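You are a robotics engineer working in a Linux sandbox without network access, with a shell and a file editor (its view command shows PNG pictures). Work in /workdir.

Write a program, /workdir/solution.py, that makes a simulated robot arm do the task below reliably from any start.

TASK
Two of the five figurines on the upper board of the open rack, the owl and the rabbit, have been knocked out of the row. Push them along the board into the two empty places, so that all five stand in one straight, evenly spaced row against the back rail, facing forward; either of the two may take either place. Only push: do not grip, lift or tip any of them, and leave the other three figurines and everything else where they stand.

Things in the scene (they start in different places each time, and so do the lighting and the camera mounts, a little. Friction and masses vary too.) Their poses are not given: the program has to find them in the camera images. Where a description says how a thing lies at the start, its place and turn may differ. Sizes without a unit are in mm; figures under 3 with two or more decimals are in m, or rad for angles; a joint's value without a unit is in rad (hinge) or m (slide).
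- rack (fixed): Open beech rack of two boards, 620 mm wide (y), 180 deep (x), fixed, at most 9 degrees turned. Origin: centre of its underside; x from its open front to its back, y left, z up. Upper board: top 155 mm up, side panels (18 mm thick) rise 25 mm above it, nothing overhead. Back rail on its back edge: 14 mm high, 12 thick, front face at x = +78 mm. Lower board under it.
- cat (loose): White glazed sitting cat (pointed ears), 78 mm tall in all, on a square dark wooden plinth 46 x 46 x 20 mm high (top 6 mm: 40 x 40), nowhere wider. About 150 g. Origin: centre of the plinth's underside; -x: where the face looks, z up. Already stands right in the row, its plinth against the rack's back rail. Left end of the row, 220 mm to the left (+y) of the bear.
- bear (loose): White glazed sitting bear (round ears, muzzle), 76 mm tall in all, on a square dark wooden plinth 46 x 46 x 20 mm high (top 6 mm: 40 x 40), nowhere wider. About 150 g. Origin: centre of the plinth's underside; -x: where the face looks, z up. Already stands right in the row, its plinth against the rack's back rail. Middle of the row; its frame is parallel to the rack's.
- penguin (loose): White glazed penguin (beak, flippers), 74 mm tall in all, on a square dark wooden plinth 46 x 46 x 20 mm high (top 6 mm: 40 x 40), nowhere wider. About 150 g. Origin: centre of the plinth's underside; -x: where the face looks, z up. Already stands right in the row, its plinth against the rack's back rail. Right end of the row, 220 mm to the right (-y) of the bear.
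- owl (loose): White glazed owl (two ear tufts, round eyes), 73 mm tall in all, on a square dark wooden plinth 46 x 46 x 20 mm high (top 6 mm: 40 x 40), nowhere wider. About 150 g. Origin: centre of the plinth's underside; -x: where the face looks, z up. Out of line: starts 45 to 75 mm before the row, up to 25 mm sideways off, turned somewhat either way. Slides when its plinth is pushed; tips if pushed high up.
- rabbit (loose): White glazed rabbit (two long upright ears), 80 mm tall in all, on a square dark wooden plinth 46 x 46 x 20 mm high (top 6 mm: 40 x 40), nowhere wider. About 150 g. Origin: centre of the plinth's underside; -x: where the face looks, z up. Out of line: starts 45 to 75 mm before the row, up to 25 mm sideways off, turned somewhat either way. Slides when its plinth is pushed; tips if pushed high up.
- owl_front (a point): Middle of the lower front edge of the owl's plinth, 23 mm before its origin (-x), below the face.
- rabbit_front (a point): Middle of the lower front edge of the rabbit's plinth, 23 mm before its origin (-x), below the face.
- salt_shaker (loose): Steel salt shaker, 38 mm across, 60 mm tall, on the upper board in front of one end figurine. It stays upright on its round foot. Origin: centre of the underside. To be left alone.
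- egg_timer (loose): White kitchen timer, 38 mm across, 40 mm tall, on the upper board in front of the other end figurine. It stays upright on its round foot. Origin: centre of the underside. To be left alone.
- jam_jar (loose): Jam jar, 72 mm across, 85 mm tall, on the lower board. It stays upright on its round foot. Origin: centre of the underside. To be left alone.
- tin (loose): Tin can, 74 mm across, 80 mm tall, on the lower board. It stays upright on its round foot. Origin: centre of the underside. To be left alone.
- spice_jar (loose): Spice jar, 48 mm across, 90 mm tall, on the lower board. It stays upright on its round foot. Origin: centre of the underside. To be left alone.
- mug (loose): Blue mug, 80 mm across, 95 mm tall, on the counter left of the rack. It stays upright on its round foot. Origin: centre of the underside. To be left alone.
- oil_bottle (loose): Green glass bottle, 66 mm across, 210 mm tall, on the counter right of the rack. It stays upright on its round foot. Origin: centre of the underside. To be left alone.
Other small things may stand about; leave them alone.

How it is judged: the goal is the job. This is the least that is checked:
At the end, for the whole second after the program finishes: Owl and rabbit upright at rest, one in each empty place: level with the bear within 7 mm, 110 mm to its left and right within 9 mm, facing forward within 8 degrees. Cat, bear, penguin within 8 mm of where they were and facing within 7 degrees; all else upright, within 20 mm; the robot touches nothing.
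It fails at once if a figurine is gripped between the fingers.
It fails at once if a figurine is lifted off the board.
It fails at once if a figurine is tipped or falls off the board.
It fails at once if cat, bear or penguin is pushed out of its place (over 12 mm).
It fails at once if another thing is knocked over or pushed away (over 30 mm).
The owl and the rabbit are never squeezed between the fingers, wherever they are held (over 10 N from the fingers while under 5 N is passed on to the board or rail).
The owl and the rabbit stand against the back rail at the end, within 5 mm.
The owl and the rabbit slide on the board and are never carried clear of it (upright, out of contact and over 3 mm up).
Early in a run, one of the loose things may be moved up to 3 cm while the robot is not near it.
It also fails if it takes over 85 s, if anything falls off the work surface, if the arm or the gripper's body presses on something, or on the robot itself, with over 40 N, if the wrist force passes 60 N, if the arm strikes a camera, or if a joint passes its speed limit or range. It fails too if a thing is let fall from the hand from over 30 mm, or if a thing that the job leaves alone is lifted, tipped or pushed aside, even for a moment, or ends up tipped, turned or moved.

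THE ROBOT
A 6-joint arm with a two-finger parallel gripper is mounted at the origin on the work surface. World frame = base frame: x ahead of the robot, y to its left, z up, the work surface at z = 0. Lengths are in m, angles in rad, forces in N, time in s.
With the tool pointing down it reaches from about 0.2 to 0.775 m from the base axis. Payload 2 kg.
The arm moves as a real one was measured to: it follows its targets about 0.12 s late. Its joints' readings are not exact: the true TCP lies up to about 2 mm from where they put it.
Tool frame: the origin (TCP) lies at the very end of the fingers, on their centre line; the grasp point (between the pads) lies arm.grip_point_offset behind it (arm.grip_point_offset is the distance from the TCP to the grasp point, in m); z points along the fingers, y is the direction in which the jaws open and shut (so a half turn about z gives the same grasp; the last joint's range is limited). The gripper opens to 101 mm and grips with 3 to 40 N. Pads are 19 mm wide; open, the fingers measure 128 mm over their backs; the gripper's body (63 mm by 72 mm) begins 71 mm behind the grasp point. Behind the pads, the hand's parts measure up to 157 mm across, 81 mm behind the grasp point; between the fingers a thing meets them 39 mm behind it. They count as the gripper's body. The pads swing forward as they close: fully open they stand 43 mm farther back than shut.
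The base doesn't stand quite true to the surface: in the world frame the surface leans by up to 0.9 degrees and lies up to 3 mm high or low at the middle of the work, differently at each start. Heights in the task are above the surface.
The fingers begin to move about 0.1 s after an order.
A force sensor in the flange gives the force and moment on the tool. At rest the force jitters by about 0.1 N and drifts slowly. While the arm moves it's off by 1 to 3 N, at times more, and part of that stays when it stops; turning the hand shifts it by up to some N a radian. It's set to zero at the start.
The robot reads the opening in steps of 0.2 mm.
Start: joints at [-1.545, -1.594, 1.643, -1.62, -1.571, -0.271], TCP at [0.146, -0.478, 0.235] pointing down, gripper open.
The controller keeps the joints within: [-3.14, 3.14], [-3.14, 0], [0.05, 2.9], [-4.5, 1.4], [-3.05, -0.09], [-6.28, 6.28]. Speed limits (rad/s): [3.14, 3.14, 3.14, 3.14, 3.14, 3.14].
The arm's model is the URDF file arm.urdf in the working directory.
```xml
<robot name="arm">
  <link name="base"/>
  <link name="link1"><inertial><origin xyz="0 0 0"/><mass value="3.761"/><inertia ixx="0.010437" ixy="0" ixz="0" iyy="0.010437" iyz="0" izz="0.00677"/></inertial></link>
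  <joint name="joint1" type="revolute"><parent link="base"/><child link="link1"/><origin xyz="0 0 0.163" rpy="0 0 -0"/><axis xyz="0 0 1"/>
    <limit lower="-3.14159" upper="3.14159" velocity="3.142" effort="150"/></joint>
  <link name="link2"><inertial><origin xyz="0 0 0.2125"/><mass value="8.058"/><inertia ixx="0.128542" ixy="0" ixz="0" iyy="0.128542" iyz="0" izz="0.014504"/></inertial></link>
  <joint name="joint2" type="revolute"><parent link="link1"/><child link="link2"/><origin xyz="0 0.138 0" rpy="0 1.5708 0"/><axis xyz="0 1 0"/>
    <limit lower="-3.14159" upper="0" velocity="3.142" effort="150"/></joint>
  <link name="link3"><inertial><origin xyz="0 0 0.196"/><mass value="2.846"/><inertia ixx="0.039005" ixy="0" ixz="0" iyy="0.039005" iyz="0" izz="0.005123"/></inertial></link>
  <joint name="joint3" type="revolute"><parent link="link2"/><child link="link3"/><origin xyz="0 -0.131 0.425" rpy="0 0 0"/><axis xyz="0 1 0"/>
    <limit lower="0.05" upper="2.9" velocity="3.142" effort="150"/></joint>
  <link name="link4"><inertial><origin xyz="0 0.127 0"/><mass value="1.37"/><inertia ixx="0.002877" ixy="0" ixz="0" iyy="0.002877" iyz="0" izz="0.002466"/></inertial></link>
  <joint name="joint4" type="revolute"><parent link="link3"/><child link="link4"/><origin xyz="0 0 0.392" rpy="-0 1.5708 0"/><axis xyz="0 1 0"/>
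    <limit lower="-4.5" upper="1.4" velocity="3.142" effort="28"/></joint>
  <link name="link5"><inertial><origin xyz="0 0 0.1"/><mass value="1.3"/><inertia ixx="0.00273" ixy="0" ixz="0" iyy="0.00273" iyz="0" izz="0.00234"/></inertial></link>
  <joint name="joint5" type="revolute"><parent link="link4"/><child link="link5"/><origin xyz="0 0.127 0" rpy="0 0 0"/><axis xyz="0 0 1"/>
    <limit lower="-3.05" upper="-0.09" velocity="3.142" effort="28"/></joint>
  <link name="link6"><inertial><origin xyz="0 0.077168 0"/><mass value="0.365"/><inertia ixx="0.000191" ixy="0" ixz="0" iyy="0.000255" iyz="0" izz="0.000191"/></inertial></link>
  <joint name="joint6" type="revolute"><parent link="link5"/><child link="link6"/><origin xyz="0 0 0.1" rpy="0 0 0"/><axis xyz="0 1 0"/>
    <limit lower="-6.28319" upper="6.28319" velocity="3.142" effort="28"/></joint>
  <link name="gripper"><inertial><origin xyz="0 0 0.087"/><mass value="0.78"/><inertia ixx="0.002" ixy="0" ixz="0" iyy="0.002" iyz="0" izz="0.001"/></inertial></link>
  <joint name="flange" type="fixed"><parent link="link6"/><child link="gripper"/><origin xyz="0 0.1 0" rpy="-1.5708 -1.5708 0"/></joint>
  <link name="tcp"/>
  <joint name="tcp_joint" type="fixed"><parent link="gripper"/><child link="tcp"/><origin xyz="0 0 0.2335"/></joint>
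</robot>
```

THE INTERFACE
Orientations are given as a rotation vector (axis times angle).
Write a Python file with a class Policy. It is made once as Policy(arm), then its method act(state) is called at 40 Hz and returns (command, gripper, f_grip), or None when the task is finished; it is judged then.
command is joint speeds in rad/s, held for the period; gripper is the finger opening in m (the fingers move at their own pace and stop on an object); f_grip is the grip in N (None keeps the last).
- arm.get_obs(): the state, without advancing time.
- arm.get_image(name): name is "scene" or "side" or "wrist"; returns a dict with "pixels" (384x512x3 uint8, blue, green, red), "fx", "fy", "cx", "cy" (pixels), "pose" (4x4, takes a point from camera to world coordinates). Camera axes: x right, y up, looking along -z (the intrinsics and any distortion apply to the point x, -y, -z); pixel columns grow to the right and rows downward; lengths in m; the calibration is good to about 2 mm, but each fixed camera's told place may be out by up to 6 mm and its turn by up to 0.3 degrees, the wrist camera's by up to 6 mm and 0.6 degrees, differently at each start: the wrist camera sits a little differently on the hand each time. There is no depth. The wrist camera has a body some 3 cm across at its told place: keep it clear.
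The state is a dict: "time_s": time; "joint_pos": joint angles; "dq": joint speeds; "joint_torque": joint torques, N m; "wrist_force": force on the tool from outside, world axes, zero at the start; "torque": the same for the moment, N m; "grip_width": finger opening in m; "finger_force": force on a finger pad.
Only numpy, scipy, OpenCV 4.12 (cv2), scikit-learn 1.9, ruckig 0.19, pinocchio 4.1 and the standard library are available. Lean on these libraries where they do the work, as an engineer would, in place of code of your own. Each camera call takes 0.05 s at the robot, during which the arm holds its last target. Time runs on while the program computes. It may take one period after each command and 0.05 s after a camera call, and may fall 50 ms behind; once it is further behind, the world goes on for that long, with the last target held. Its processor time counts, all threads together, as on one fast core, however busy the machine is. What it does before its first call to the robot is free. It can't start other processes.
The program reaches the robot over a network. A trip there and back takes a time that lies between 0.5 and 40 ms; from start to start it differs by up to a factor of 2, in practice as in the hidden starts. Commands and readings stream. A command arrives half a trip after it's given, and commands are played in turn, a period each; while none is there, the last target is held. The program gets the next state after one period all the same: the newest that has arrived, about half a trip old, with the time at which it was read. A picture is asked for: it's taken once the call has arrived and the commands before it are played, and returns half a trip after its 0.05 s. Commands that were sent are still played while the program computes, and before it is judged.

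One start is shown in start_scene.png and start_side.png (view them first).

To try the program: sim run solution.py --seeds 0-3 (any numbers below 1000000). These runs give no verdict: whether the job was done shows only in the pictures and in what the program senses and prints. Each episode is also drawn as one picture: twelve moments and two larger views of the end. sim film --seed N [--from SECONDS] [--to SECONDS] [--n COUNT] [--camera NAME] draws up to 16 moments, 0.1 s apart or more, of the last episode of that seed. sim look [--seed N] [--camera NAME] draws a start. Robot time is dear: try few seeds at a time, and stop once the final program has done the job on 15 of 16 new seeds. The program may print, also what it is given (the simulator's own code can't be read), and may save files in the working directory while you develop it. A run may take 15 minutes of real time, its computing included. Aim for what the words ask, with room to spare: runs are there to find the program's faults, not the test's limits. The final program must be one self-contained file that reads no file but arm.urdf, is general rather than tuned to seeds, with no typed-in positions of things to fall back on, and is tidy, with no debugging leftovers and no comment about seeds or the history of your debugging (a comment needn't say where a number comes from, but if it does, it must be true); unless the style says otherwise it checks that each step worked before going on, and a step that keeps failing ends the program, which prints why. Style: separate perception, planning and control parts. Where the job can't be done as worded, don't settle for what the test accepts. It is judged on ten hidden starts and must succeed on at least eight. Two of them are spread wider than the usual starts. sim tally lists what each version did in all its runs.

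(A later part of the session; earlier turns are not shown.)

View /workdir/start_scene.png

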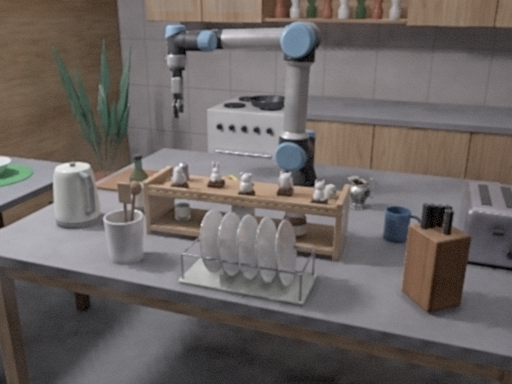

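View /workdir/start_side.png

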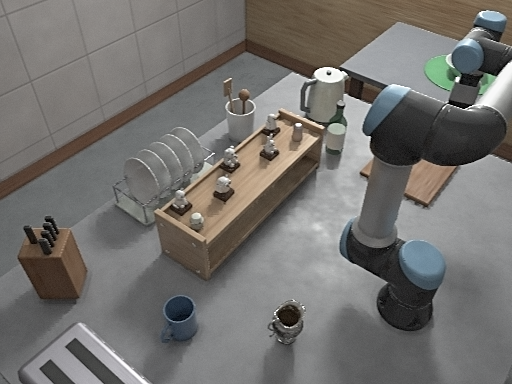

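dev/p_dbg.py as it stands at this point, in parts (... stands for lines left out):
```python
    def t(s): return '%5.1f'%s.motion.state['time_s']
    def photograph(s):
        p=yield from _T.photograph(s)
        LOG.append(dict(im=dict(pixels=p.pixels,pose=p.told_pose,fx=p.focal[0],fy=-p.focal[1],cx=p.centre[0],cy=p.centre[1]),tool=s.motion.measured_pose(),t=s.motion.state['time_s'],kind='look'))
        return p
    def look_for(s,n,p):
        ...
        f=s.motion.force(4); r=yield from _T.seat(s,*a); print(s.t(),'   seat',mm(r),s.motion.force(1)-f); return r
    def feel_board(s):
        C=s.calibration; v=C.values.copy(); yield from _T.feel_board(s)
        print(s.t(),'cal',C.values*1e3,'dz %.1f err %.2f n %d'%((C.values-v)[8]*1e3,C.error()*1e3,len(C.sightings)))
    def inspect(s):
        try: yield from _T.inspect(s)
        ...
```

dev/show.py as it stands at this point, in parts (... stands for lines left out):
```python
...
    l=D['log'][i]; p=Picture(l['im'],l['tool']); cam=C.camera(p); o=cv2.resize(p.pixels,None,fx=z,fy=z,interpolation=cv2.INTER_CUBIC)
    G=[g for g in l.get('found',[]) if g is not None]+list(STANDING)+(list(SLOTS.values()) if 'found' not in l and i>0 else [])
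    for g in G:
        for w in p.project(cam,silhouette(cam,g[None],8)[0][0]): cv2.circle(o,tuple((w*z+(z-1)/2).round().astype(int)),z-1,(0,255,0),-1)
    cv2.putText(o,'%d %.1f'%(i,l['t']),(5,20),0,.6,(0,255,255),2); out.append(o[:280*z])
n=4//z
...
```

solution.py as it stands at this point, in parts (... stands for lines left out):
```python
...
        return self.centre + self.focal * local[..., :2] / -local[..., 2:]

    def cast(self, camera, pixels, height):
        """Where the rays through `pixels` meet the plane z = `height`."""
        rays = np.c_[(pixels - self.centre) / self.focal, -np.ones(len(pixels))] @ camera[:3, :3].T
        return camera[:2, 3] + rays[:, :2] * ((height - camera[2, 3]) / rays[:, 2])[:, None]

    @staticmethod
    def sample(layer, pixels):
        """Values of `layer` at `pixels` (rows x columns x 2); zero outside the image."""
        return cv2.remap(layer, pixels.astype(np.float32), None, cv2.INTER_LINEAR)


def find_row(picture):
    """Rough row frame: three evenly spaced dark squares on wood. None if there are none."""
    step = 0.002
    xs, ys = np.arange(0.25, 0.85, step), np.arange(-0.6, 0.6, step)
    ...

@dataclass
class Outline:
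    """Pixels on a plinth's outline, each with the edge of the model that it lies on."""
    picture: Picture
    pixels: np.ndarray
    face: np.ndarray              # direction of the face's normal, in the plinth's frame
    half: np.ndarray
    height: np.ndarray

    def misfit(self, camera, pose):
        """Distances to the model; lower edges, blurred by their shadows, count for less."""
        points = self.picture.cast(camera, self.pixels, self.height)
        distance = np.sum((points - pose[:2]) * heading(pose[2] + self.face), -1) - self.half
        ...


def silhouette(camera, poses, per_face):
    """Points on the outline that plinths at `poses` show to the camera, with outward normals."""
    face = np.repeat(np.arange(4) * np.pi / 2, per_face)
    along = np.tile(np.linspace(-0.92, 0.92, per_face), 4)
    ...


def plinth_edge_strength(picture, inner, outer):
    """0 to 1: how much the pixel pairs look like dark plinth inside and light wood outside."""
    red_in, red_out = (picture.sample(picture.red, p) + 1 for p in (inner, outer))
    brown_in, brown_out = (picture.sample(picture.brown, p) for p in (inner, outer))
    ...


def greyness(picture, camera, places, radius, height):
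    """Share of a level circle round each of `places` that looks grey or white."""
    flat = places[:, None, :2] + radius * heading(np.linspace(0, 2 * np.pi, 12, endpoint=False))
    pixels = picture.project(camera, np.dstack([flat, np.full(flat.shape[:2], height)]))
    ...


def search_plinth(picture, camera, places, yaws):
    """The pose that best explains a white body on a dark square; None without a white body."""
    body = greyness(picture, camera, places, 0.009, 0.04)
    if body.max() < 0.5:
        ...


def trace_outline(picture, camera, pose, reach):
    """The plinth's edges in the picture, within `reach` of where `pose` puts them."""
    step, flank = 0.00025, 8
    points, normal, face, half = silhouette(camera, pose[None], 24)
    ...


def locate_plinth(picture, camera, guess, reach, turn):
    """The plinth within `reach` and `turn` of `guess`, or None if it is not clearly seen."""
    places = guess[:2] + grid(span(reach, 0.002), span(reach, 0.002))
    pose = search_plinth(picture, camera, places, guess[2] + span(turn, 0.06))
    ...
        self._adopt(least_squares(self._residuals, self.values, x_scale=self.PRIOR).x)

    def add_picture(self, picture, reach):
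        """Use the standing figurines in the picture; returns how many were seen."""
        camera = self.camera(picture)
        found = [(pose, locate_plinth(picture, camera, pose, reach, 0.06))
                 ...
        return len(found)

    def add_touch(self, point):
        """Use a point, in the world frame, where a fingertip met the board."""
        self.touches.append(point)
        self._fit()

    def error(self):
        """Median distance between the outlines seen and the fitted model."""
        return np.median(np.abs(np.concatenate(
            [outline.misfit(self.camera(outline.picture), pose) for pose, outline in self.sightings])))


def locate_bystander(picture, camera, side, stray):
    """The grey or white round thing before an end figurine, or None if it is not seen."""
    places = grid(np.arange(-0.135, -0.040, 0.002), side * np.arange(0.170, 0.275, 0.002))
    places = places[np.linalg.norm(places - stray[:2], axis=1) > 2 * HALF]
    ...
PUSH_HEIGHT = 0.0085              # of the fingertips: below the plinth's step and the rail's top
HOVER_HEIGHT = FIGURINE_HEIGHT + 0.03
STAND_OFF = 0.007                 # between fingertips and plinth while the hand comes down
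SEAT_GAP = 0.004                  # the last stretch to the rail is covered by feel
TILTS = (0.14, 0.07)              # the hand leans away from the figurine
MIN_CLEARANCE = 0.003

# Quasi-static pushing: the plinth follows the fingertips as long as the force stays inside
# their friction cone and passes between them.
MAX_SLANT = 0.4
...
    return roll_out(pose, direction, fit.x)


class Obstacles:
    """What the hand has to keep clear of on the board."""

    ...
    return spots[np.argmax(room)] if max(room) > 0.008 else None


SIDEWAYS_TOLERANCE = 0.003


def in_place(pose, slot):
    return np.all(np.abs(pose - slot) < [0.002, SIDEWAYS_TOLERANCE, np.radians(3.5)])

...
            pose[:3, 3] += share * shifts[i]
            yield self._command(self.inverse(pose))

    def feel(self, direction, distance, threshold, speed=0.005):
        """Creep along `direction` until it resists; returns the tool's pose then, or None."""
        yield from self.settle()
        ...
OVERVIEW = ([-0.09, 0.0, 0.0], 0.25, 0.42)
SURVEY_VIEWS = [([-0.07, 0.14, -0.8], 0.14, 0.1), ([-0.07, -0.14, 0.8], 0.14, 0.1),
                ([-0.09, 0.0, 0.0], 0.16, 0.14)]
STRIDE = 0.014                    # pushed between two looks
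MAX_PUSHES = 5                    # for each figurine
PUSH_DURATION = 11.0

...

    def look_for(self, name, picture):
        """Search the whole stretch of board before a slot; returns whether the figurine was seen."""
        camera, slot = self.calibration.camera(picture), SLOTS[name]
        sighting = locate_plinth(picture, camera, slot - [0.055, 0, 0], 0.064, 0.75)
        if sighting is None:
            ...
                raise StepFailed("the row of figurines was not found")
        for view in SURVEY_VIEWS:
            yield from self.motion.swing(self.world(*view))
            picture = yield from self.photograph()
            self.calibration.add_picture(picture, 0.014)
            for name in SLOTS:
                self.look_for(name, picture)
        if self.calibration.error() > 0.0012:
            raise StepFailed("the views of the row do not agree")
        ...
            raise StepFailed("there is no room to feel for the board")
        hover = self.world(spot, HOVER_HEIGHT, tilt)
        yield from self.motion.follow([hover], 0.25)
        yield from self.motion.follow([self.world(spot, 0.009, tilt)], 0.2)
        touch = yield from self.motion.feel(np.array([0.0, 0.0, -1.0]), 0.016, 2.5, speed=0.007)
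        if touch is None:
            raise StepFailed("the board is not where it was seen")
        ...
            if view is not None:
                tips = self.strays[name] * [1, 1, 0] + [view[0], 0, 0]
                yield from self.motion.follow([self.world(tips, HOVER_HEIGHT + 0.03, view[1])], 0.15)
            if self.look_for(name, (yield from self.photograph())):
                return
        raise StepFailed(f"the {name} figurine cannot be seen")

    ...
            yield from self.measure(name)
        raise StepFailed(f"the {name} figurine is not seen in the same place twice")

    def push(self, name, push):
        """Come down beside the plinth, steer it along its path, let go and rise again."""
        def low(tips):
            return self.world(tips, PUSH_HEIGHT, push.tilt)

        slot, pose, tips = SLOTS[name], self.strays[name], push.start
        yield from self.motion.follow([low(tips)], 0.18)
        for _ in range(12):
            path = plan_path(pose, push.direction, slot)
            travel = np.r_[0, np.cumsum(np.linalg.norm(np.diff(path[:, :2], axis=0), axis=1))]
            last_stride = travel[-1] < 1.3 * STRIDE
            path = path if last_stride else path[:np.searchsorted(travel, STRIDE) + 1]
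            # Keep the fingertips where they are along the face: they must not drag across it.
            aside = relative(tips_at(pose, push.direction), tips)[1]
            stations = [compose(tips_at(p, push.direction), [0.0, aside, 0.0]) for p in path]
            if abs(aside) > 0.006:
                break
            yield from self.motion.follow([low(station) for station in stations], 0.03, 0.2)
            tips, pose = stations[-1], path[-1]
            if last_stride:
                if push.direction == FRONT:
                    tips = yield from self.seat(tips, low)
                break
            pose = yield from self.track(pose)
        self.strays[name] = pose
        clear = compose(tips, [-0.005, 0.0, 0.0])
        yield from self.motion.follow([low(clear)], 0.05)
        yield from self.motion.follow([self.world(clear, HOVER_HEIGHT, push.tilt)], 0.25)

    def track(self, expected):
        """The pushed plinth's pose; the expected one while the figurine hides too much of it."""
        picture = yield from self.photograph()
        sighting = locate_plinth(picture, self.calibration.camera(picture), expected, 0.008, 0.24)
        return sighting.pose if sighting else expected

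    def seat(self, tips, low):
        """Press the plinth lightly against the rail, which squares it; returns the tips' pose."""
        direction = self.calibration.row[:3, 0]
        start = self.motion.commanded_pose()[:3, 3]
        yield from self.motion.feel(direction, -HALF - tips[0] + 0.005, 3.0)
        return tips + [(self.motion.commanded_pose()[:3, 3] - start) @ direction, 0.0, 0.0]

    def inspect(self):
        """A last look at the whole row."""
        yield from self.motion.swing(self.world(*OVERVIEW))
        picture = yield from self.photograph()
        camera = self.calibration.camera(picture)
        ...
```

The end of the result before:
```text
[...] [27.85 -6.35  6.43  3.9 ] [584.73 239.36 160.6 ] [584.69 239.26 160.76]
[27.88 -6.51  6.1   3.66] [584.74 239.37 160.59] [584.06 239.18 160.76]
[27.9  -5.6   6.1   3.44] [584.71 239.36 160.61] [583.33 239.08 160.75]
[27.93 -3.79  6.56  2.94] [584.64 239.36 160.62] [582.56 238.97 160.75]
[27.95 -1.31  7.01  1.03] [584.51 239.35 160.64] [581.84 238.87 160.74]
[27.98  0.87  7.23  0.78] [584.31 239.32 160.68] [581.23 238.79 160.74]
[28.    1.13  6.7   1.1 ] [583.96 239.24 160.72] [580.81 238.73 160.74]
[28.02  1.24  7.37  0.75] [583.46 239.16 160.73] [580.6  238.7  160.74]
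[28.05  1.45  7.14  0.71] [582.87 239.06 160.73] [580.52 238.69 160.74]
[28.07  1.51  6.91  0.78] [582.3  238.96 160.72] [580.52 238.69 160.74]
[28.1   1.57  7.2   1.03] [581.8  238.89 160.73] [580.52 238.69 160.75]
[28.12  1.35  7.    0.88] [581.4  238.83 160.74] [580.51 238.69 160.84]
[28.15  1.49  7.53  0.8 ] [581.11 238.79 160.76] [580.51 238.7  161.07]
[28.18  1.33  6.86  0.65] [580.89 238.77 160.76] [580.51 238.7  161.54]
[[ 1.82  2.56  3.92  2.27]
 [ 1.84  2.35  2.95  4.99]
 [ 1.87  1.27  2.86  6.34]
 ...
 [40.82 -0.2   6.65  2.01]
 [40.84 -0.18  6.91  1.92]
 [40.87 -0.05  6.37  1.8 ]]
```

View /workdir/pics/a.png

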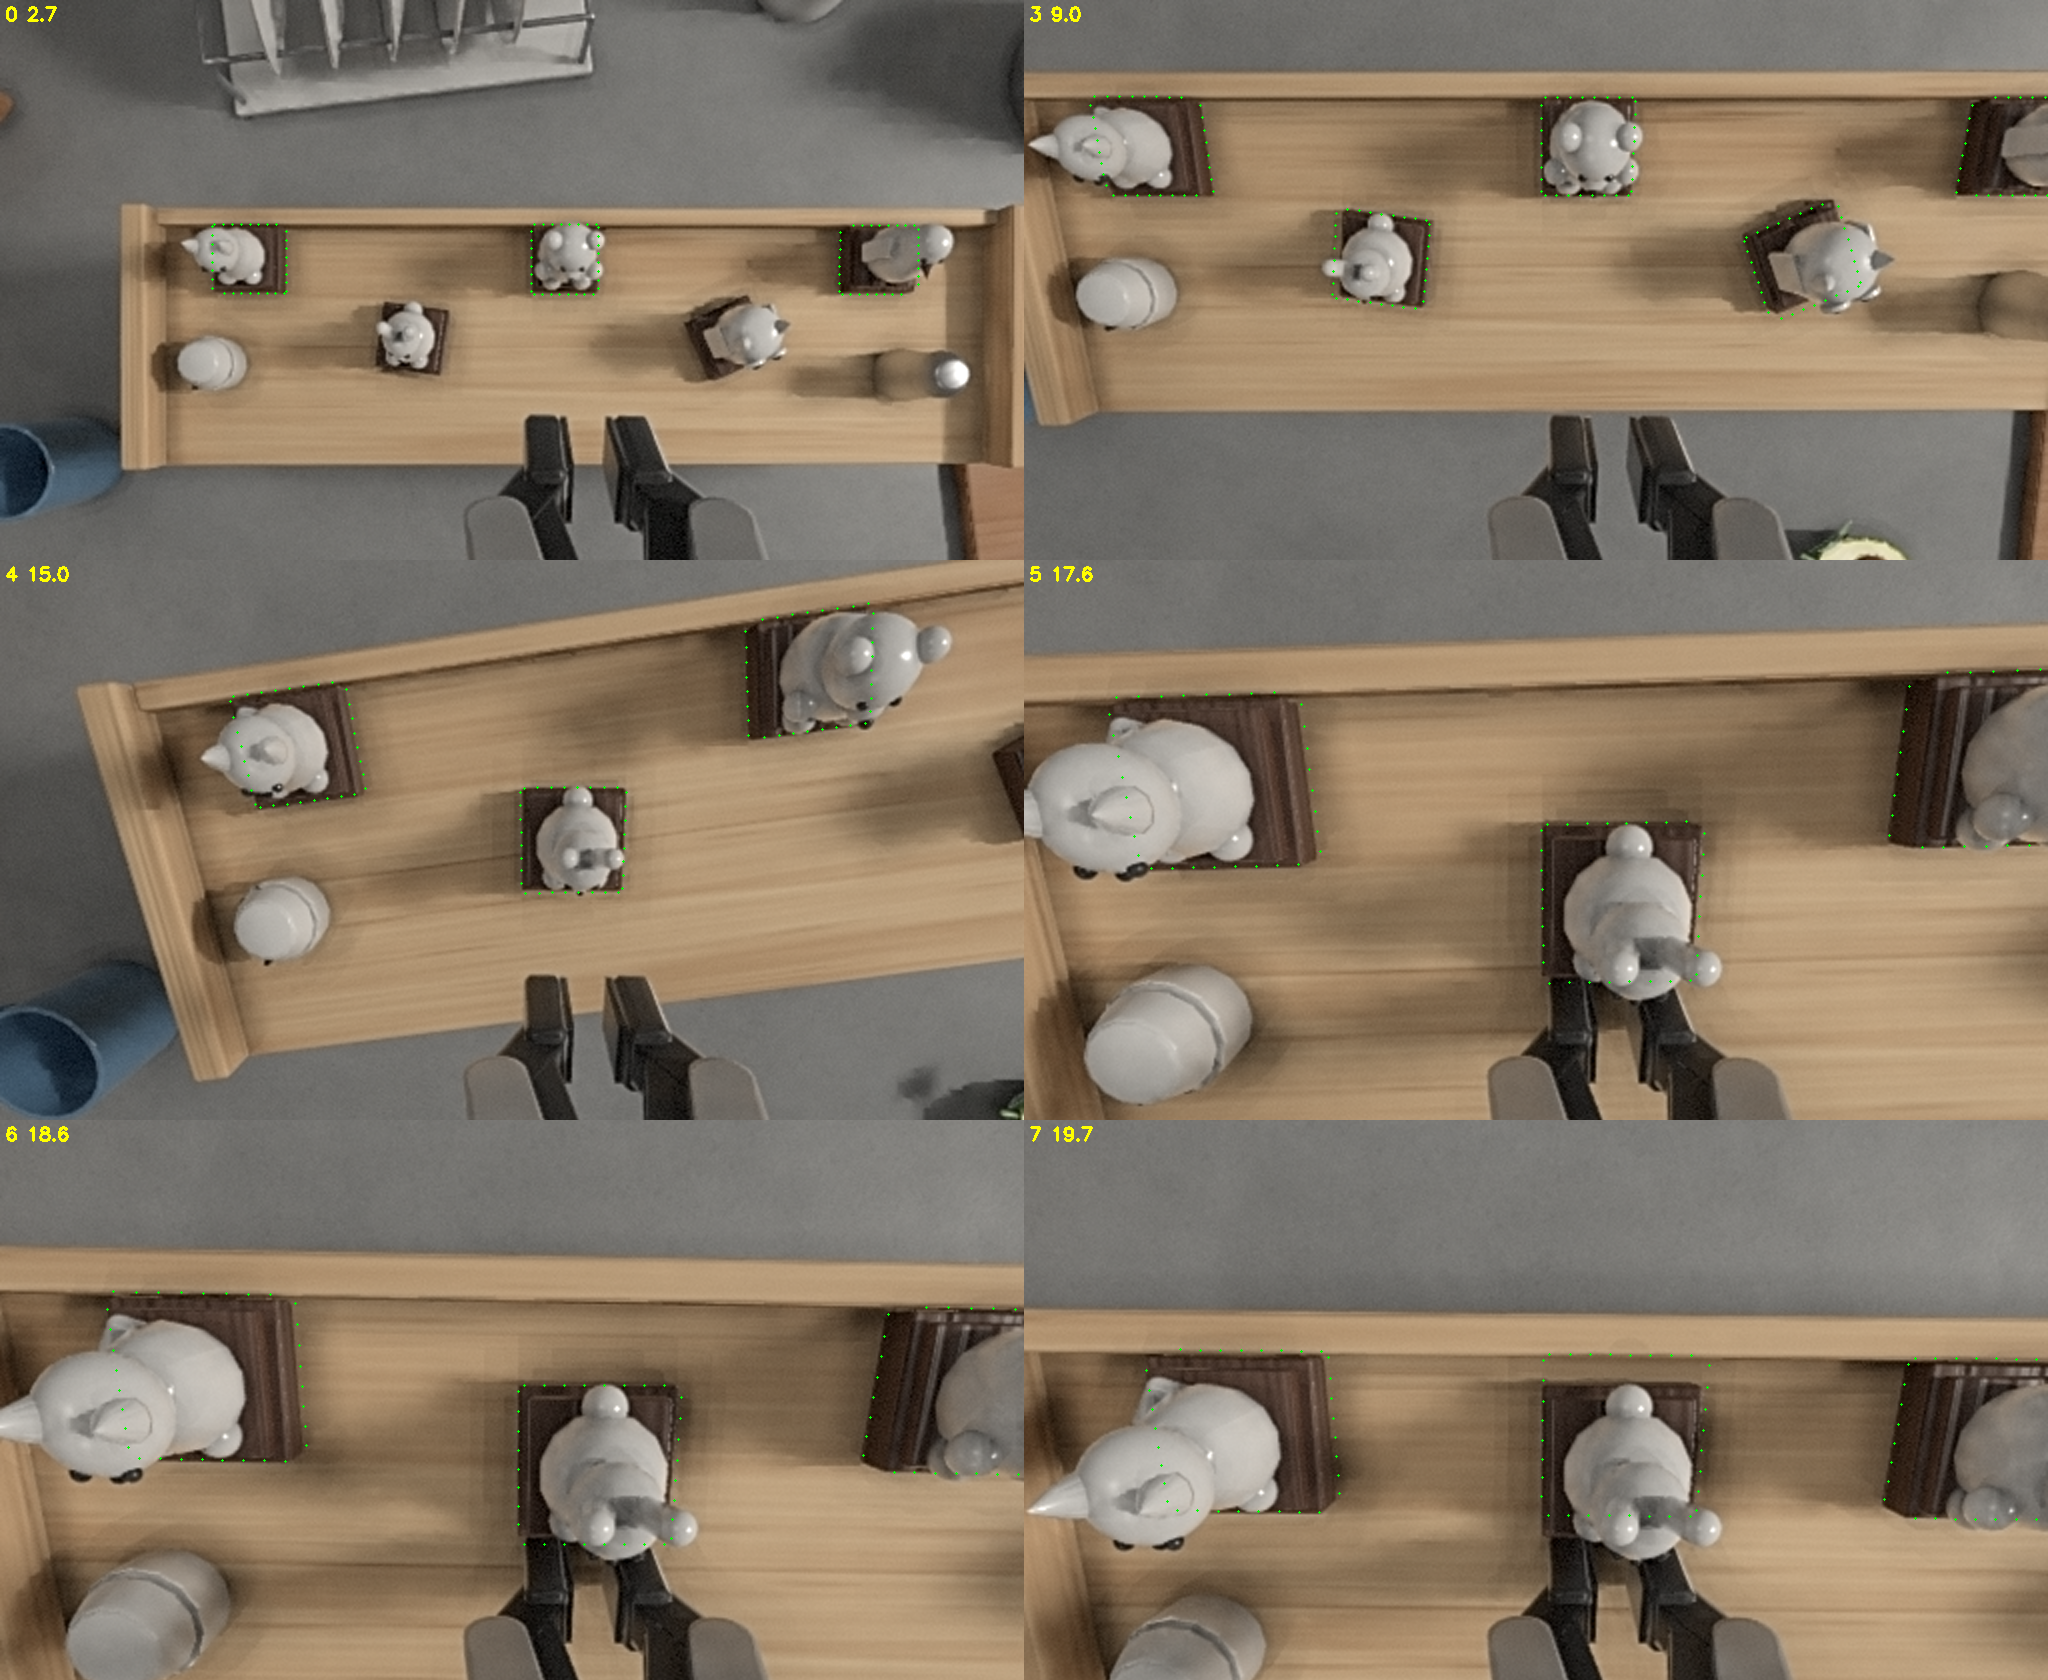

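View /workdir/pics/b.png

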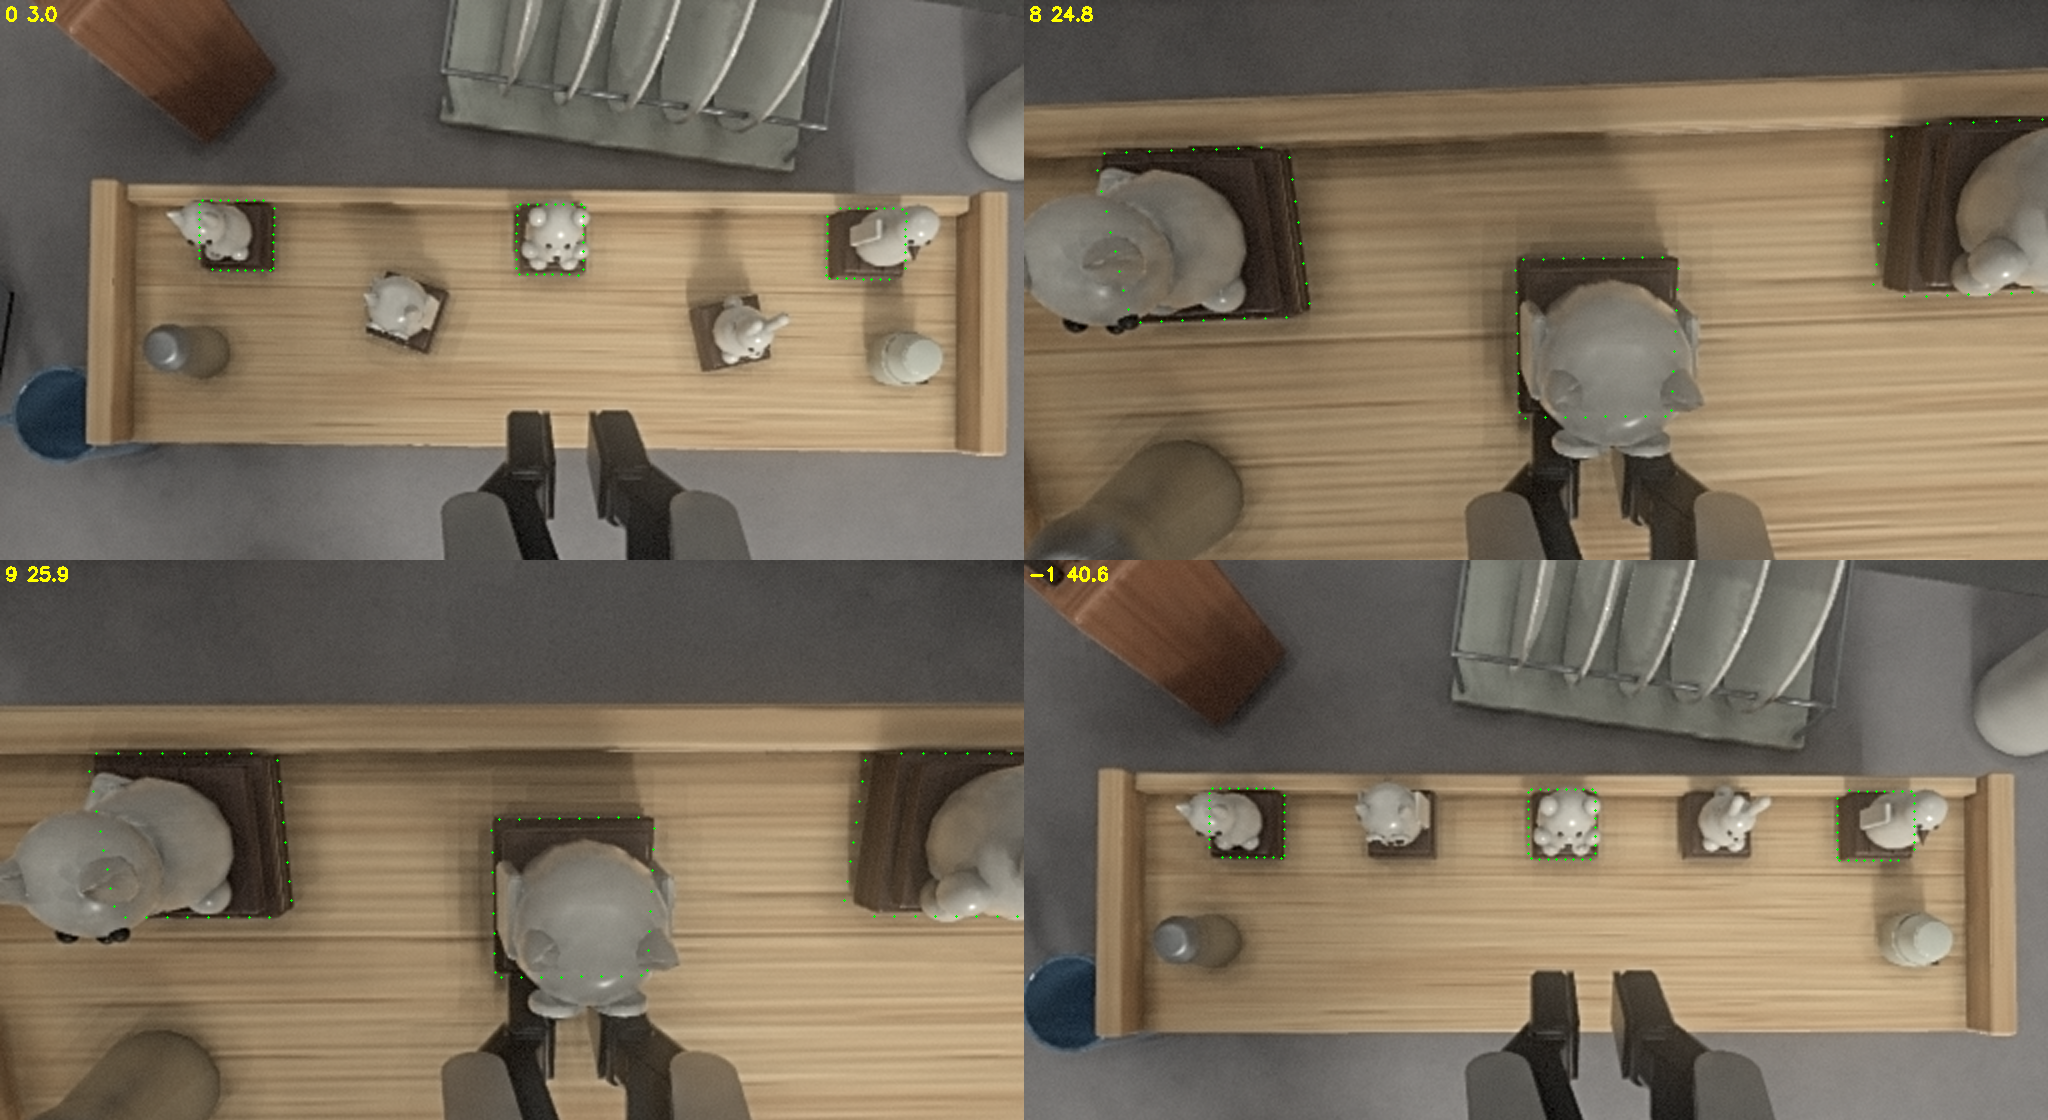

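```bash
cd /workdir; cat > dev/p_perc.py <<'E'

# ----------------------------------------------------------------------------- perception

@dataclass
class Camera:
    """A pinhole camera with a little radial distortion."""
    pose: np.ndarray
    focal: np.ndarray
    centre: np.ndarray
    distortion: float = 0.0

    def project(self, points):
        local = (points - self.pose[:3, 3]) @ self.pose[:3, :3]
        plane = local[..., :2] / -local[..., 2:]
        return self.centre + self.focal * plane * self._stretch(plane)

    def cast(self, pixels, height):
        """Where the rays through `pixels` meet the plane z = `height`."""
        plane = (pixels - self.centre) / self.focal
        plane = plane / self._stretch(plane / self._stretch(plane))
        rays = np.c_[plane, -np.ones(len(plane))] @ self.pose[:3, :3].T
        return self.pose[:2, 3] + rays[:, :2] * ((height - self.pose[2, 3]) / rays[:, 2])[:, None]

    def _stretch(self, plane):
        return 1 + self.distortion * np.minimum(np.sum(plane ** 2, -1, keepdims=True), 1.5)


class Picture:
    """A camera image as maps of what is brown, grey and dark. The hand is masked out."""

    def __init__(self, image, tool=None):
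        self.told = Camera(np.array(image["pose"]), np.array([image["fx"], -image["fy"]]),
                           np.array([image["cx"], image["cy"]]))
        blue, _, red = cv2.split(cv2.GaussianBlur(image["pixels"].astype(np.float32), (0, 0), 0.7) + 4)
        self.usable = np.ones_like(red)
        for box in HAND_BOXES if tool is not None else ():
            outline = self.told.project(apply(tool, box_corners(box, margin=0.005)))
            cv2.fillConvexPoly(self.usable, cv2.convexHull(outline.astype(np.int32)), 0.0)
        self.red = red
        self.brown = self.usable * np.clip(((red - blue) / (red + blue) - 0.09) / 0.07, 0, 1)
        self.grey = self.usable - self.brown
        wood_level = float(np.sum(red * self.brown) / (np.sum(self.brown) + 1)) + 1
        self.dark = self.brown * np.clip((0.85 - red / wood_level) / 0.3, 0, 1)


def sample(layer, pixels):
    """Values of `layer` at `pixels` (rows x columns x 2); zero outside the image."""
    return cv2.remap(layer, pixels.astype(np.float32), None, cv2.INTER_LINEAR)


def find_row(picture):
    """Rough row frame: three evenly spaced dark squares on wood. None if there are none."""
    step = 0.002
    xs, ys = np.arange(0.25, 0.85, step), np.arange(-0.6, 0.6, step)
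    pixels = picture.told.project(grid(xs, ys, [BOARD_HEIGHT + 0.01]).reshape(len(xs), len(ys), 3))
    red, brown, usable = (sample(layer, pixels)
                          for layer in (picture.red, picture.brown, picture.usable))
    background = cv2.medianBlur(np.clip(red, 1, 255).astype(np.uint8), 51).astype(np.float32)
    dark = np.clip((0.7 - red / background) / 0.25, 0, 1) * usable
    plinth = cv2.blur(dark, (21, 21)) * cv2.blur(brown * (1 - dark), (51, 51))
    best_score, row = 0.12 ** 3, None
    for yaw in np.radians(span(12, 0.5)):
        shift = heading(yaw + np.pi / 2) * 2 * PITCH / step
        score = plinth.copy()
        for dx, dy in (shift, -shift):
            score *= cv2.warpAffine(plinth, np.array([[1, 0, dy], [0, 1, dx]]), plinth.shape[::-1])
        i, j = np.unravel_index(score.argmax(), score.shape)
        if score[i, j] > best_score:
            best_score, row = score[i, j], transform([xs[i], ys[j], BOARD_HEIGHT], [0, 0, yaw])
    return row


@dataclass
class Outline:
    """Pixels on a plinth's outline, each with the edge of the model that it lies on."""
    pixels: np.ndarray
    face: np.ndarray              # direction of the face's normal, in the plinth's frame
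    half: np.ndarray
    height: np.ndarray

    def misfit(self, camera, pose):
        """Distances to the model; lower edges, blurred by their shadows, count for less."""
        points = camera.cast(self.pixels, self.height)
        distance = np.sum((points - pose[:2]) * heading(pose[2] + self.face), -1) - self.half
        return distance * np.where(self.height > 0, 1.0, 0.6)


@dataclass
class Sighting:
    pose: np.ndarray
    outline: Outline


def silhouette(camera, poses, per_face):
    """Points on the outline that plinths at `poses` show to the camera, with outward normals."""
    eye = camera.pose[:3, 3]
    face = np.repeat(np.arange(4) * np.pi / 2, per_face)
    along = np.tile(np.linspace(-0.92, 0.92, per_face), 4)
    normal = heading(poses[:, 2:] + face)
    ahead = np.sum((eye[:2] - poses[:, None, :2]) * normal, -1, keepdims=True)
    outermost = np.argmax((PLINTH_EDGES[:, 0] - ahead) / (eye[2] - PLINTH_EDGES[:, 1]), -1)
    half, height = np.moveaxis(PLINTH_EDGES[outermost], -1, 0)
    tangent = normal[..., ::-1] * [-1, 1]
    flat = poses[:, None, :2] + half[..., None] * (normal + along[:, None] * tangent)
    return np.dstack([flat, height]), np.dstack([normal, 0 * height]), face, half


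def edge_strength(picture, inner, outer):
    """0 to 1: how much the pixel pairs look like dark plinth inside and light wood outside."""
    contrast = np.log((sample(picture.red, outer) + 1) / (sample(picture.red, inner) + 1))
    return (sample(picture.dark, inner) * sample(picture.brown, outer)
            * np.clip((contrast - 0.1) / 0.5, 0, 1))


def greyness(picture, camera, places, radius, height):
    """Share of a level circle round each of `places` that looks grey or white."""
    flat = places[:, None] + radius * heading(np.linspace(0, 2 * np.pi, 12, endpoint=False))
    points = np.dstack([flat, np.full(flat.shape[:2], height)])
    return sample(picture.grey, camera.project(points)).mean(1)


def search_plinth(picture, camera, places, yaws):
    """The pose that best explains a white body on a dark square; None without a white body."""
    body = greyness(picture, camera, places, 0.009, FIGURINE_HEIGHT / 2)
    if body.max() < 0.5:
        return None
    body -= greyness(picture, camera, places, 0.030, FIGURINE_HEIGHT / 2)
    likely = np.argsort(-body)[:120]
    poses = np.c_[np.repeat(places[likely], len(yaws), 0), np.tile(yaws, len(likely))]
    points, normal, _, _ = silhouette(camera, poses, 12)
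    inner, outer = (camera.project(points + d * normal) for d in (-0.002, 0.002))
    edges = edge_strength(picture, inner, outer).mean(1)
    return poses[np.argmax(edges + 0.3 * np.repeat(body[likely], len(yaws)))]


def trace_outline(picture, camera, pose, reach):
    """The plinth's edges in the picture, within `reach` of where `pose` puts them."""
    step, flank = 0.00025, 8
    points, normal, face, half = (part[0] if part.ndim > 1 else part
                                  for part in silhouette(camera, pose[None], 24))
    offsets = span(reach + flank * step, step)
    pixels = camera.project(points[:, None] + offsets[:, None] * normal[:, None])
    strength = edge_strength(picture, pixels[:, :-2 * flank], pixels[:, 2 * flank:])
    shade = np.log(sample(picture.red, pixels) + 1)
    slope = (np.roll(shade, -2, 1) - np.roll(shade, 2, 1))[:, flank:-flank]
    rows, peak = np.arange(len(slope)), np.argmax(slope * (strength > 0.1), 1)
    before, at, after = (slope[rows, np.clip(peak + k, 0, slope.shape[1] - 1)] for k in (-1, 0, 1))
    good = (strength[rows, peak] > 0.2) & (at > before) & (at > after)
    return Outline(pixels[rows, peak + flank][good], face[good], half[good], points[good, 2])


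def locate_plinth(picture, camera, guess, reach, turn):
    """The plinth within `reach` and `turn` of `guess`, or None if it is not clearly seen."""
    places = guess[:2] + grid(span(reach, 0.002), span(reach, 0.002))
    pose = search_plinth(picture, camera, places, guess[2] + span(turn, 0.06))
    if pose is None:
        return None
    for edge_reach in (0.003, 0.002, 0.0015):
        outline = trace_outline(picture, camera, pose, edge_reach)
        if len(outline.pixels) < 14:
            return None
        fit = least_squares(lambda p: outline.misfit(camera, p), pose, loss="cauchy",
                            f_scale=0.0004, x_scale=[1, 1, 1 / HALF])
        pose = fit.x
    # Edges in both directions are needed to fix the pose.
    faces = np.round(outline.face[np.abs(fit.fun) < 0.0008] / (np.pi / 2)).astype(int)
    support = np.bincount(faces % 2, minlength=2)
    return Sighting(pose, outline) if support.min() >= 6 and support.sum() >= 18 else None


def locate_bystander(picture, camera, side, stray):
    """The grey or white round thing before an end figurine, or None if it is not seen."""
    places = grid(np.arange(-0.135, -0.040, 0.002), side * np.arange(0.170, 0.275, 0.002))
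    places = places[np.linalg.norm(places - stray[:2], axis=1) > 2 * HALF]
    inside, outside = (greyness(picture, camera, places, radius, BYSTANDER_HEIGHT - 0.005)
                       for radius in (0.008, 0.024))
    score = inside - outside
    if score.max() < 0.5:
        return None
    near_best = np.linalg.norm(places - places[score.argmax()], axis=1) < BYSTANDER_RADIUS
    return places[near_best & (score > score.max() - 0.1)].mean(0)


class Calibration:
    """The row frame and the wrist camera's errors, fitted to the three standing figurines."""

    SPREAD = np.r_[[0.004] * 3, [0.007] * 3,                   # camera mounting: shift, turn
                   0.05, 0.05, 0.004, 0.01, 0.01, 0.1,         # row frame: shift, turn
                   0.008, 2.5, 2.5, 0.03]                      # lens: zoom, centre, distortion

    def __init__(self, rough_row):
        self.rough_row = rough_row
        self.views = []           # (camera as told, [(standing pose, its outline), ...])
        self.touches = []
        self._adopt(np.zeros(len(self.SPREAD)))

    def _adopt(self, values):
        self.values = values
        self.mounting = transform(values[0:3], values[3:6])
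        self.row = self.rough_row @ transform(values[6:9], values[9:12])
        self.to_row = np.linalg.inv(self.row)

    def camera(self, told):
        """The corrected wrist camera, in the row frame."""
        zoom, centre, distortion = self.values[12], self.values[13:15], self.values[15]
        return Camera(self.to_row @ told.pose @ self.mounting, told.focal * (1 + zoom),
                      told.centre + centre, distortion)

    def _misfits(self):
        return np.concatenate([np.zeros(0)] + [outline.misfit(self.camera(told), pose)
                                               for told, seen in self.views for pose, outline in seen])

    def _fit(self):
        def residuals(values):
            self._adopt(values)
            heights = np.array([apply(self.to_row, point)[2] for point in self.touches])
            return np.r_[values / self.SPREAD, np.arctan(self._misfits() / 0.002), heights / 0.0003]

        self._adopt(least_squares(residuals, self.values, x_scale=self.SPREAD, ftol=1e-4).x)

    def add_picture(self, picture, reach):
        """Use the standing figurines in the picture; returns how many were seen."""
        camera = self.camera(picture.told)
        sightings = [(pose, locate_plinth(picture, camera, pose, reach, 0.06)) for pose in STANDING]
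        seen = [(pose, sighting.outline) for pose, sighting in sightings if sighting]
        self.views.append((picture.told, seen))
        self._fit()
        return len(seen)

    def add_touch(self, point):
        """Use a point, in the world frame, where a fingertip met the board."""
        self.touches.append(point)
        self._fit()

    def error(self):
        """Median distance between the outlines seen and the fitted model."""
        return np.median(np.abs(self._misfits()))

E
python - <<'E'
r=open('dev/p_rest.py').read()
r=r.replace("calibration.camera(picture)","calibration.camera(picture.told)")
r=r.replace("SEAT_GAP = 0.004 ","SEAT_GAP = 0.005 ").replace("SIDEWAYS_TOLERANCE = 0.003\n\n\n","").replace("MIN_CLEARANCE = 0.003\n","MIN_CLEARANCE = 0.003\nSIDEWAYS_TOLERANCE = 0.003\n")
a=r.index("    def push(self"); b=r.index("    def inspect(")
r=r[:a]+'''    def push(self, name, push):
        """Come down beside the plinth, steer it along its path, let go and rise again."""
        def low(tips):
            return self.world(tips, PUSH_HEIGHT, push.tilt)

        slot, pose, tips = SLOTS[name], self.strays[name], push.start
        yield from self.motion.follow([low(tips)], 0.18)
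        hold = relative(pose, tips_at(pose, push.direction))
        arrived = push.direction == FRONT and pose[0] > -SEAT_GAP
        for _ in range(MAX_STRIDES):
            if arrived:
                break
            path, arrived = next_stride(plan_path(pose, push.direction, slot))
            yield from self.motion.follow([low(compose(p, hold)) for p in path], 0.03, 0.2)
            pose, tips = path[-1], compose(path[-1], hold)
            if not arrived:
                seen = yield from self.track(pose)
                if not follows(seen, tips, push.direction):
                    break
                pose, hold = seen, relative(seen, tips)
        if arrived and push.direction == FRONT:
            tips = squared_tips(tips, pose)
            yield from self.motion.follow([low(tips)], 0.02, 0.2)
            tips = yield from self.seat(tips)
        self.strays[name] = pose
        clear = compose(tips, [-0.005, 0.0, 0.0])
        yield from self.motion.follow([low(clear)], 0.05)
        yield from self.motion.follow([self.world(clear, HOVER_HEIGHT, push.tilt)], 0.25)

    def track(self, expected):
        """The pushed plinth's pose; the expected one while the figurine hides too much of it."""
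        picture = yield from self.photograph()
        camera = self.calibration.camera(picture.told)
        sighting = locate_plinth(picture, camera, expected, 0.004, 0.18)
        return sighting.pose if sighting else expected

    def seat(self, tips):
        """Press the plinth lightly against the rail, which squares it; returns the tips' pose."""
        direction = self.calibration.row[:3, 0]
        start = self.motion.commanded_pose()[:3, 3]
        if (yield from self.motion.feel(direction, -HALF - tips[0] + 0.004, 2.5)) is None:
            print("The rail was not felt.")
        return tips + [(self.motion.commanded_pose()[:3, 3] - start) @ direction, 0.0, 0.0]

'''+r[b:]
r=r.replace("STRIDE = 0.014                    # pushed between two looks\n","MAX_STRIDES = 10                  # in one push\n")
r=r.replace("TILTS = (","STRIDE = 0.014                    # pushed between two looks\nTILTS = (")
r=r.replace("class Obstacles:",'''def next_stride(path):
    """The part of `path` to push before looking again, and whether it is the last."""
    travel = np.r_[0, np.cumsum(np.linalg.norm(np.diff(path[:, :2], axis=0), axis=1))]
    if travel[-1] < 1.4 * STRIDE:
        return path, True
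    return path[:np.searchsorted(travel, STRIDE) + 1], False


def follows(pose, tips, direction):
    """Whether the plinth at `pose` sits squarely before the fingertips."""
    return np.all(np.abs(relative(tips_at(pose, direction), tips)) < [0.003, 0.006, 0.1])


def squared_tips(tips, pose):
    """The fingertips parallel to the rail, backed off as far as that turn needs."""
    return np.array([tips[0] - HALF * abs(np.sin(tips[2])), pose[1], 0.0])


class Obstacles:''')
r=r.replace("threshold, speed=0.005","threshold, speed=0.004").replace("0.016, 2.5, speed=0.007","0.016, 2.0").replace("self.world(spot, 0.009, tilt)","self.world(spot, 0.007, tilt)")
r=r.replace("""            if self.look_for(name, (yield from self.photograph())):
""","""            picture = yield from self.photograph()
            self.calibration.add_picture(picture, 0.004)
            if self.look_for(name, picture):
""")
open('dev/p_rest.py','w').write(r)
d=open('dev/p_dbg.py').read()
d=d.replace("im=dict(pixels=p.pixels,pose=p.told_pose,fx=p.focal[0],fy=-p.focal[1],cx=p.centre[0],cy=p.centre[1])","im=p.im").replace("_T=Task\n","_T=Task\n_P=Picture\nclass Picture(_P):\n    def __init__(s,im,tool=None): _P.__init__(s,im,tool); s.im=im\n").replace("camera(p)","camera(p.told)").replace("len(C.sightings)","sum(len(v[1]) for v in C.views)").replace("C.values*1e3,'dz","C.values*np.r_[[1e3]*13,1,1,1e3],'dz")
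open('dev/p_dbg.py','w').write(d)
s=open('dev/show.py').read().replace("PRIOR","SPREAD").replace("camera(p)","camera(p.told)").replace("p.pixels","l['im']['pixels']").replace("p.project(cam,","cam.project(")
open('dev/show.py','w').write(s)
E
cat dev/p_head.py dev/p_perc.py dev/p_rest.py > solution.py
cat > dev/replay.py <<'E'
import sys,pickle,time
exec(open('solution.py').read())
np.set_printoptions(precision=1,suppress=True,linewidth=220)
def mm(s): return '%22s'%(None if s is None else str((s.pose*[1e3,1e3,57.3]).round(1)))
for f in sys.argv[1:]:
    D=pickle.load(open(f,'rb')); C=Calibration(D['rough']); print(f)
    for i,l in enumerate(D['log']):
        p=Picture(l['im'],l['tool']); t=time.time()
        if i==4: C.add_touch(D['touch'][0])
        if l['kind']=='look': C.add_picture(p,.036 if i==0 else .014 if i<4 else .004)
        t=time.time()-t; cam=C.camera(p.told)
        S=[locate_plinth(p,cam,g-[.055,0,0],.064,.75) for g in SLOTS.values()]+[locate_plinth(p,cam,g,.006,.1) for g in STANDING]
        print('%2d'%i,l['kind'][0],'%.2f'%t,*map(mm,S),[None if (b:=locate_bystander(p,cam,s,np.zeros(2))) is None else (b*1e3).round().tolist() for s in(1,-1)])
    print(C.values*np.r_[[1e3]*13,1,1,1e3],C.error()*1e3)
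E
python dev/replay.py dev/logs/*.pkl
```

```text
dev/logs/13575358011.pkl
 0 l 0.08    [-56.3 106.1  -3.1] [ -55.5 -116.    24.2]    [ -0.2 220.3  -0.3]       [ 0.3 -0.5 -0.6] [   0.5 -220.2    0.6] [[-74.0, 223.0], [-80.0, -238.0]]
 1 l 0.04    [-56.  106.5  -7.7]                   None    [ -0.1 220.1  -0.1]                   None                   None [[-56.0, 221.0], None]
 2 l 0.05                   None [ -56.3 -116.5   24.4]                   None                   None [   0.  -220.6    0.6] [None, None]
 3 l 0.07    [-56.  108.   -7.5] [ -56.7 -116.4   24.4]    [ -0.  220.   -0.3]       [-0.2 -0.4 -0.4]                   None [[-68.0, 216.0], [-133.0, -205.0]]
 4 l 0.10    [-56.  106.7  -7.5]                   None    [ -0.2 223.6  -0.3]       [ 0.3 -0.1 -0. ]                   None [[-65.0, 225.0], None]
 5 t 0.00    [-37.1 104.9  -1.3]                   None    [  0.5 219.1  -0. ]                   None                   None [[-56.0, 217.0], None]
 6 t 0.00    [-23.1 106.5   1. ]                   None    [  0.7 219.1   0.4]       [ 1.3  0.3 -0. ]                   None [[-52.0, 220.0], None]
 7 t 0.00    [ -7.6 108.1   0.7]                   None    [ -0.2 219.1   1. ]          [0.2 0.4 0.4]                   None [[-50.0, 219.0], None]
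[ -0.3   6.7  -2.8  -3.5   2.9   6.2   4.7 -10.7   0.4   5.5  -9.9   4.1  -1.5   1.2  -1.2 -10.9] 0.24484348368350797
dev/logs/13592622654.pkl
 0 l 0.09    [-52.   98.9 -19.1] [ -62.4 -128.    12.8]    [ -2.  219.8   1. ]          [0.4 0.8 2. ] [  -0.  -220.5    1.3] [[-85.0, 240.0], [-81.0, -223.0]]
 1 l 0.04    [-51.5  98.5 -17.9]                   None    [  0.1 220.    0.4]                   None                   None [None, None]
 2 l 0.06                   None [ -63.9 -127.    13.7]                   None                   None [   0.7 -220.1    1.9] [None, None]
 3 l 0.09    [-52.6 101.1 -18. ] [ -64.5 -126.9   13.9]    [  0.  220.5   0.1]       [ 0.5 -0.3  0.4] [   0.2 -219.9    0.6] [[-82.0, 243.0], [-75.0, -210.0]]
 4 l 0.11    [-52.1  98.2 -18.5]                   None    [ -0.  219.7   0.6]          [0.7 1.4 1.2]                   None [[-82.0, 243.0], None]
 5 l 0.02    [-51.7  97.9 -18.5]                   None                   None                   None                   None [None, None]
 6 l 0.02    [-47.8 110.3  -3.7]                   None                   None                   None                   None [None, None]
 7 l 0.07    [-48.6 110.4  -4. ]                   None    [ -0.2 219.5  -0.3]          [0.4 2.2 0.7]                   None [[-82.0, 243.0], None]
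 8 t 0.00    [-34.2 109.9  -1.4]                   None    [ -0.  220.6  -0.8]       [ 0.4  1.1 -1.1]                   None [[-82.0, 245.0], None]
 9 t 0.00    [-19.5 110.4   0.5]                   None    [  0.5 220.5  -0.2]       [ 0.2 -2.9 -0.6]                   None [[-79.0, 245.0], None]
10 l 0.11    [  0.4 110.2   0.3]                   None    [ -1.3 221.9   0.9]          [0.7 0.8 0.9]                   None [[-83.0, 243.0], None]
11 l 0.12                   None [ -64.2 -126.9   13.8]                   None       [ 0.3 -1.2  0. ] [   0.2 -221.1    2.2] [None, [-76.0, -227.0]]
12 t 0.00                   None [ -48.8 -122.    13.2]                   None       [-0.3 -0.5 -0.4] [   0.  -221.4    0.5] [None, None]
13 t 0.00                   None [ -33.8 -116.8   11.1]                   None       [-0.2 -0.6 -0.2] [  -0.  -221.5   -0.1] [None, None]
14 t 0.00                   None [ -19.  -112.2    7.1]                   None       [-0.3 -0.7  0.1] [   0.4 -221.6    0.1] [None, None]
15 l 0.11    [ -0.3 113.2   0.6] [   1.  -108.2    0.3]                   None       [-1.2 -0.9 -0.2] [  -0.3 -220.9    0.5] [None, [-60.0, -225.0]]
16 l 0.15    [  1.  113.5  -0.2] [   1.6 -105.5    0.3]    [ -0.7 220.9   0. ]       [ 1.1 -1.1 -0. ] [  -0.4 -220.1    0.5] [[-82.0, 242.0], [-82.0, -223.0]]
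[  3.7   2.9   2.4  -2.3  -0.1   0.2  18.   -9.3  -0.2  -5.1  -1.8 -14.6   7.   -0.2   1.1  -0.5] 0.41491710591059355
```

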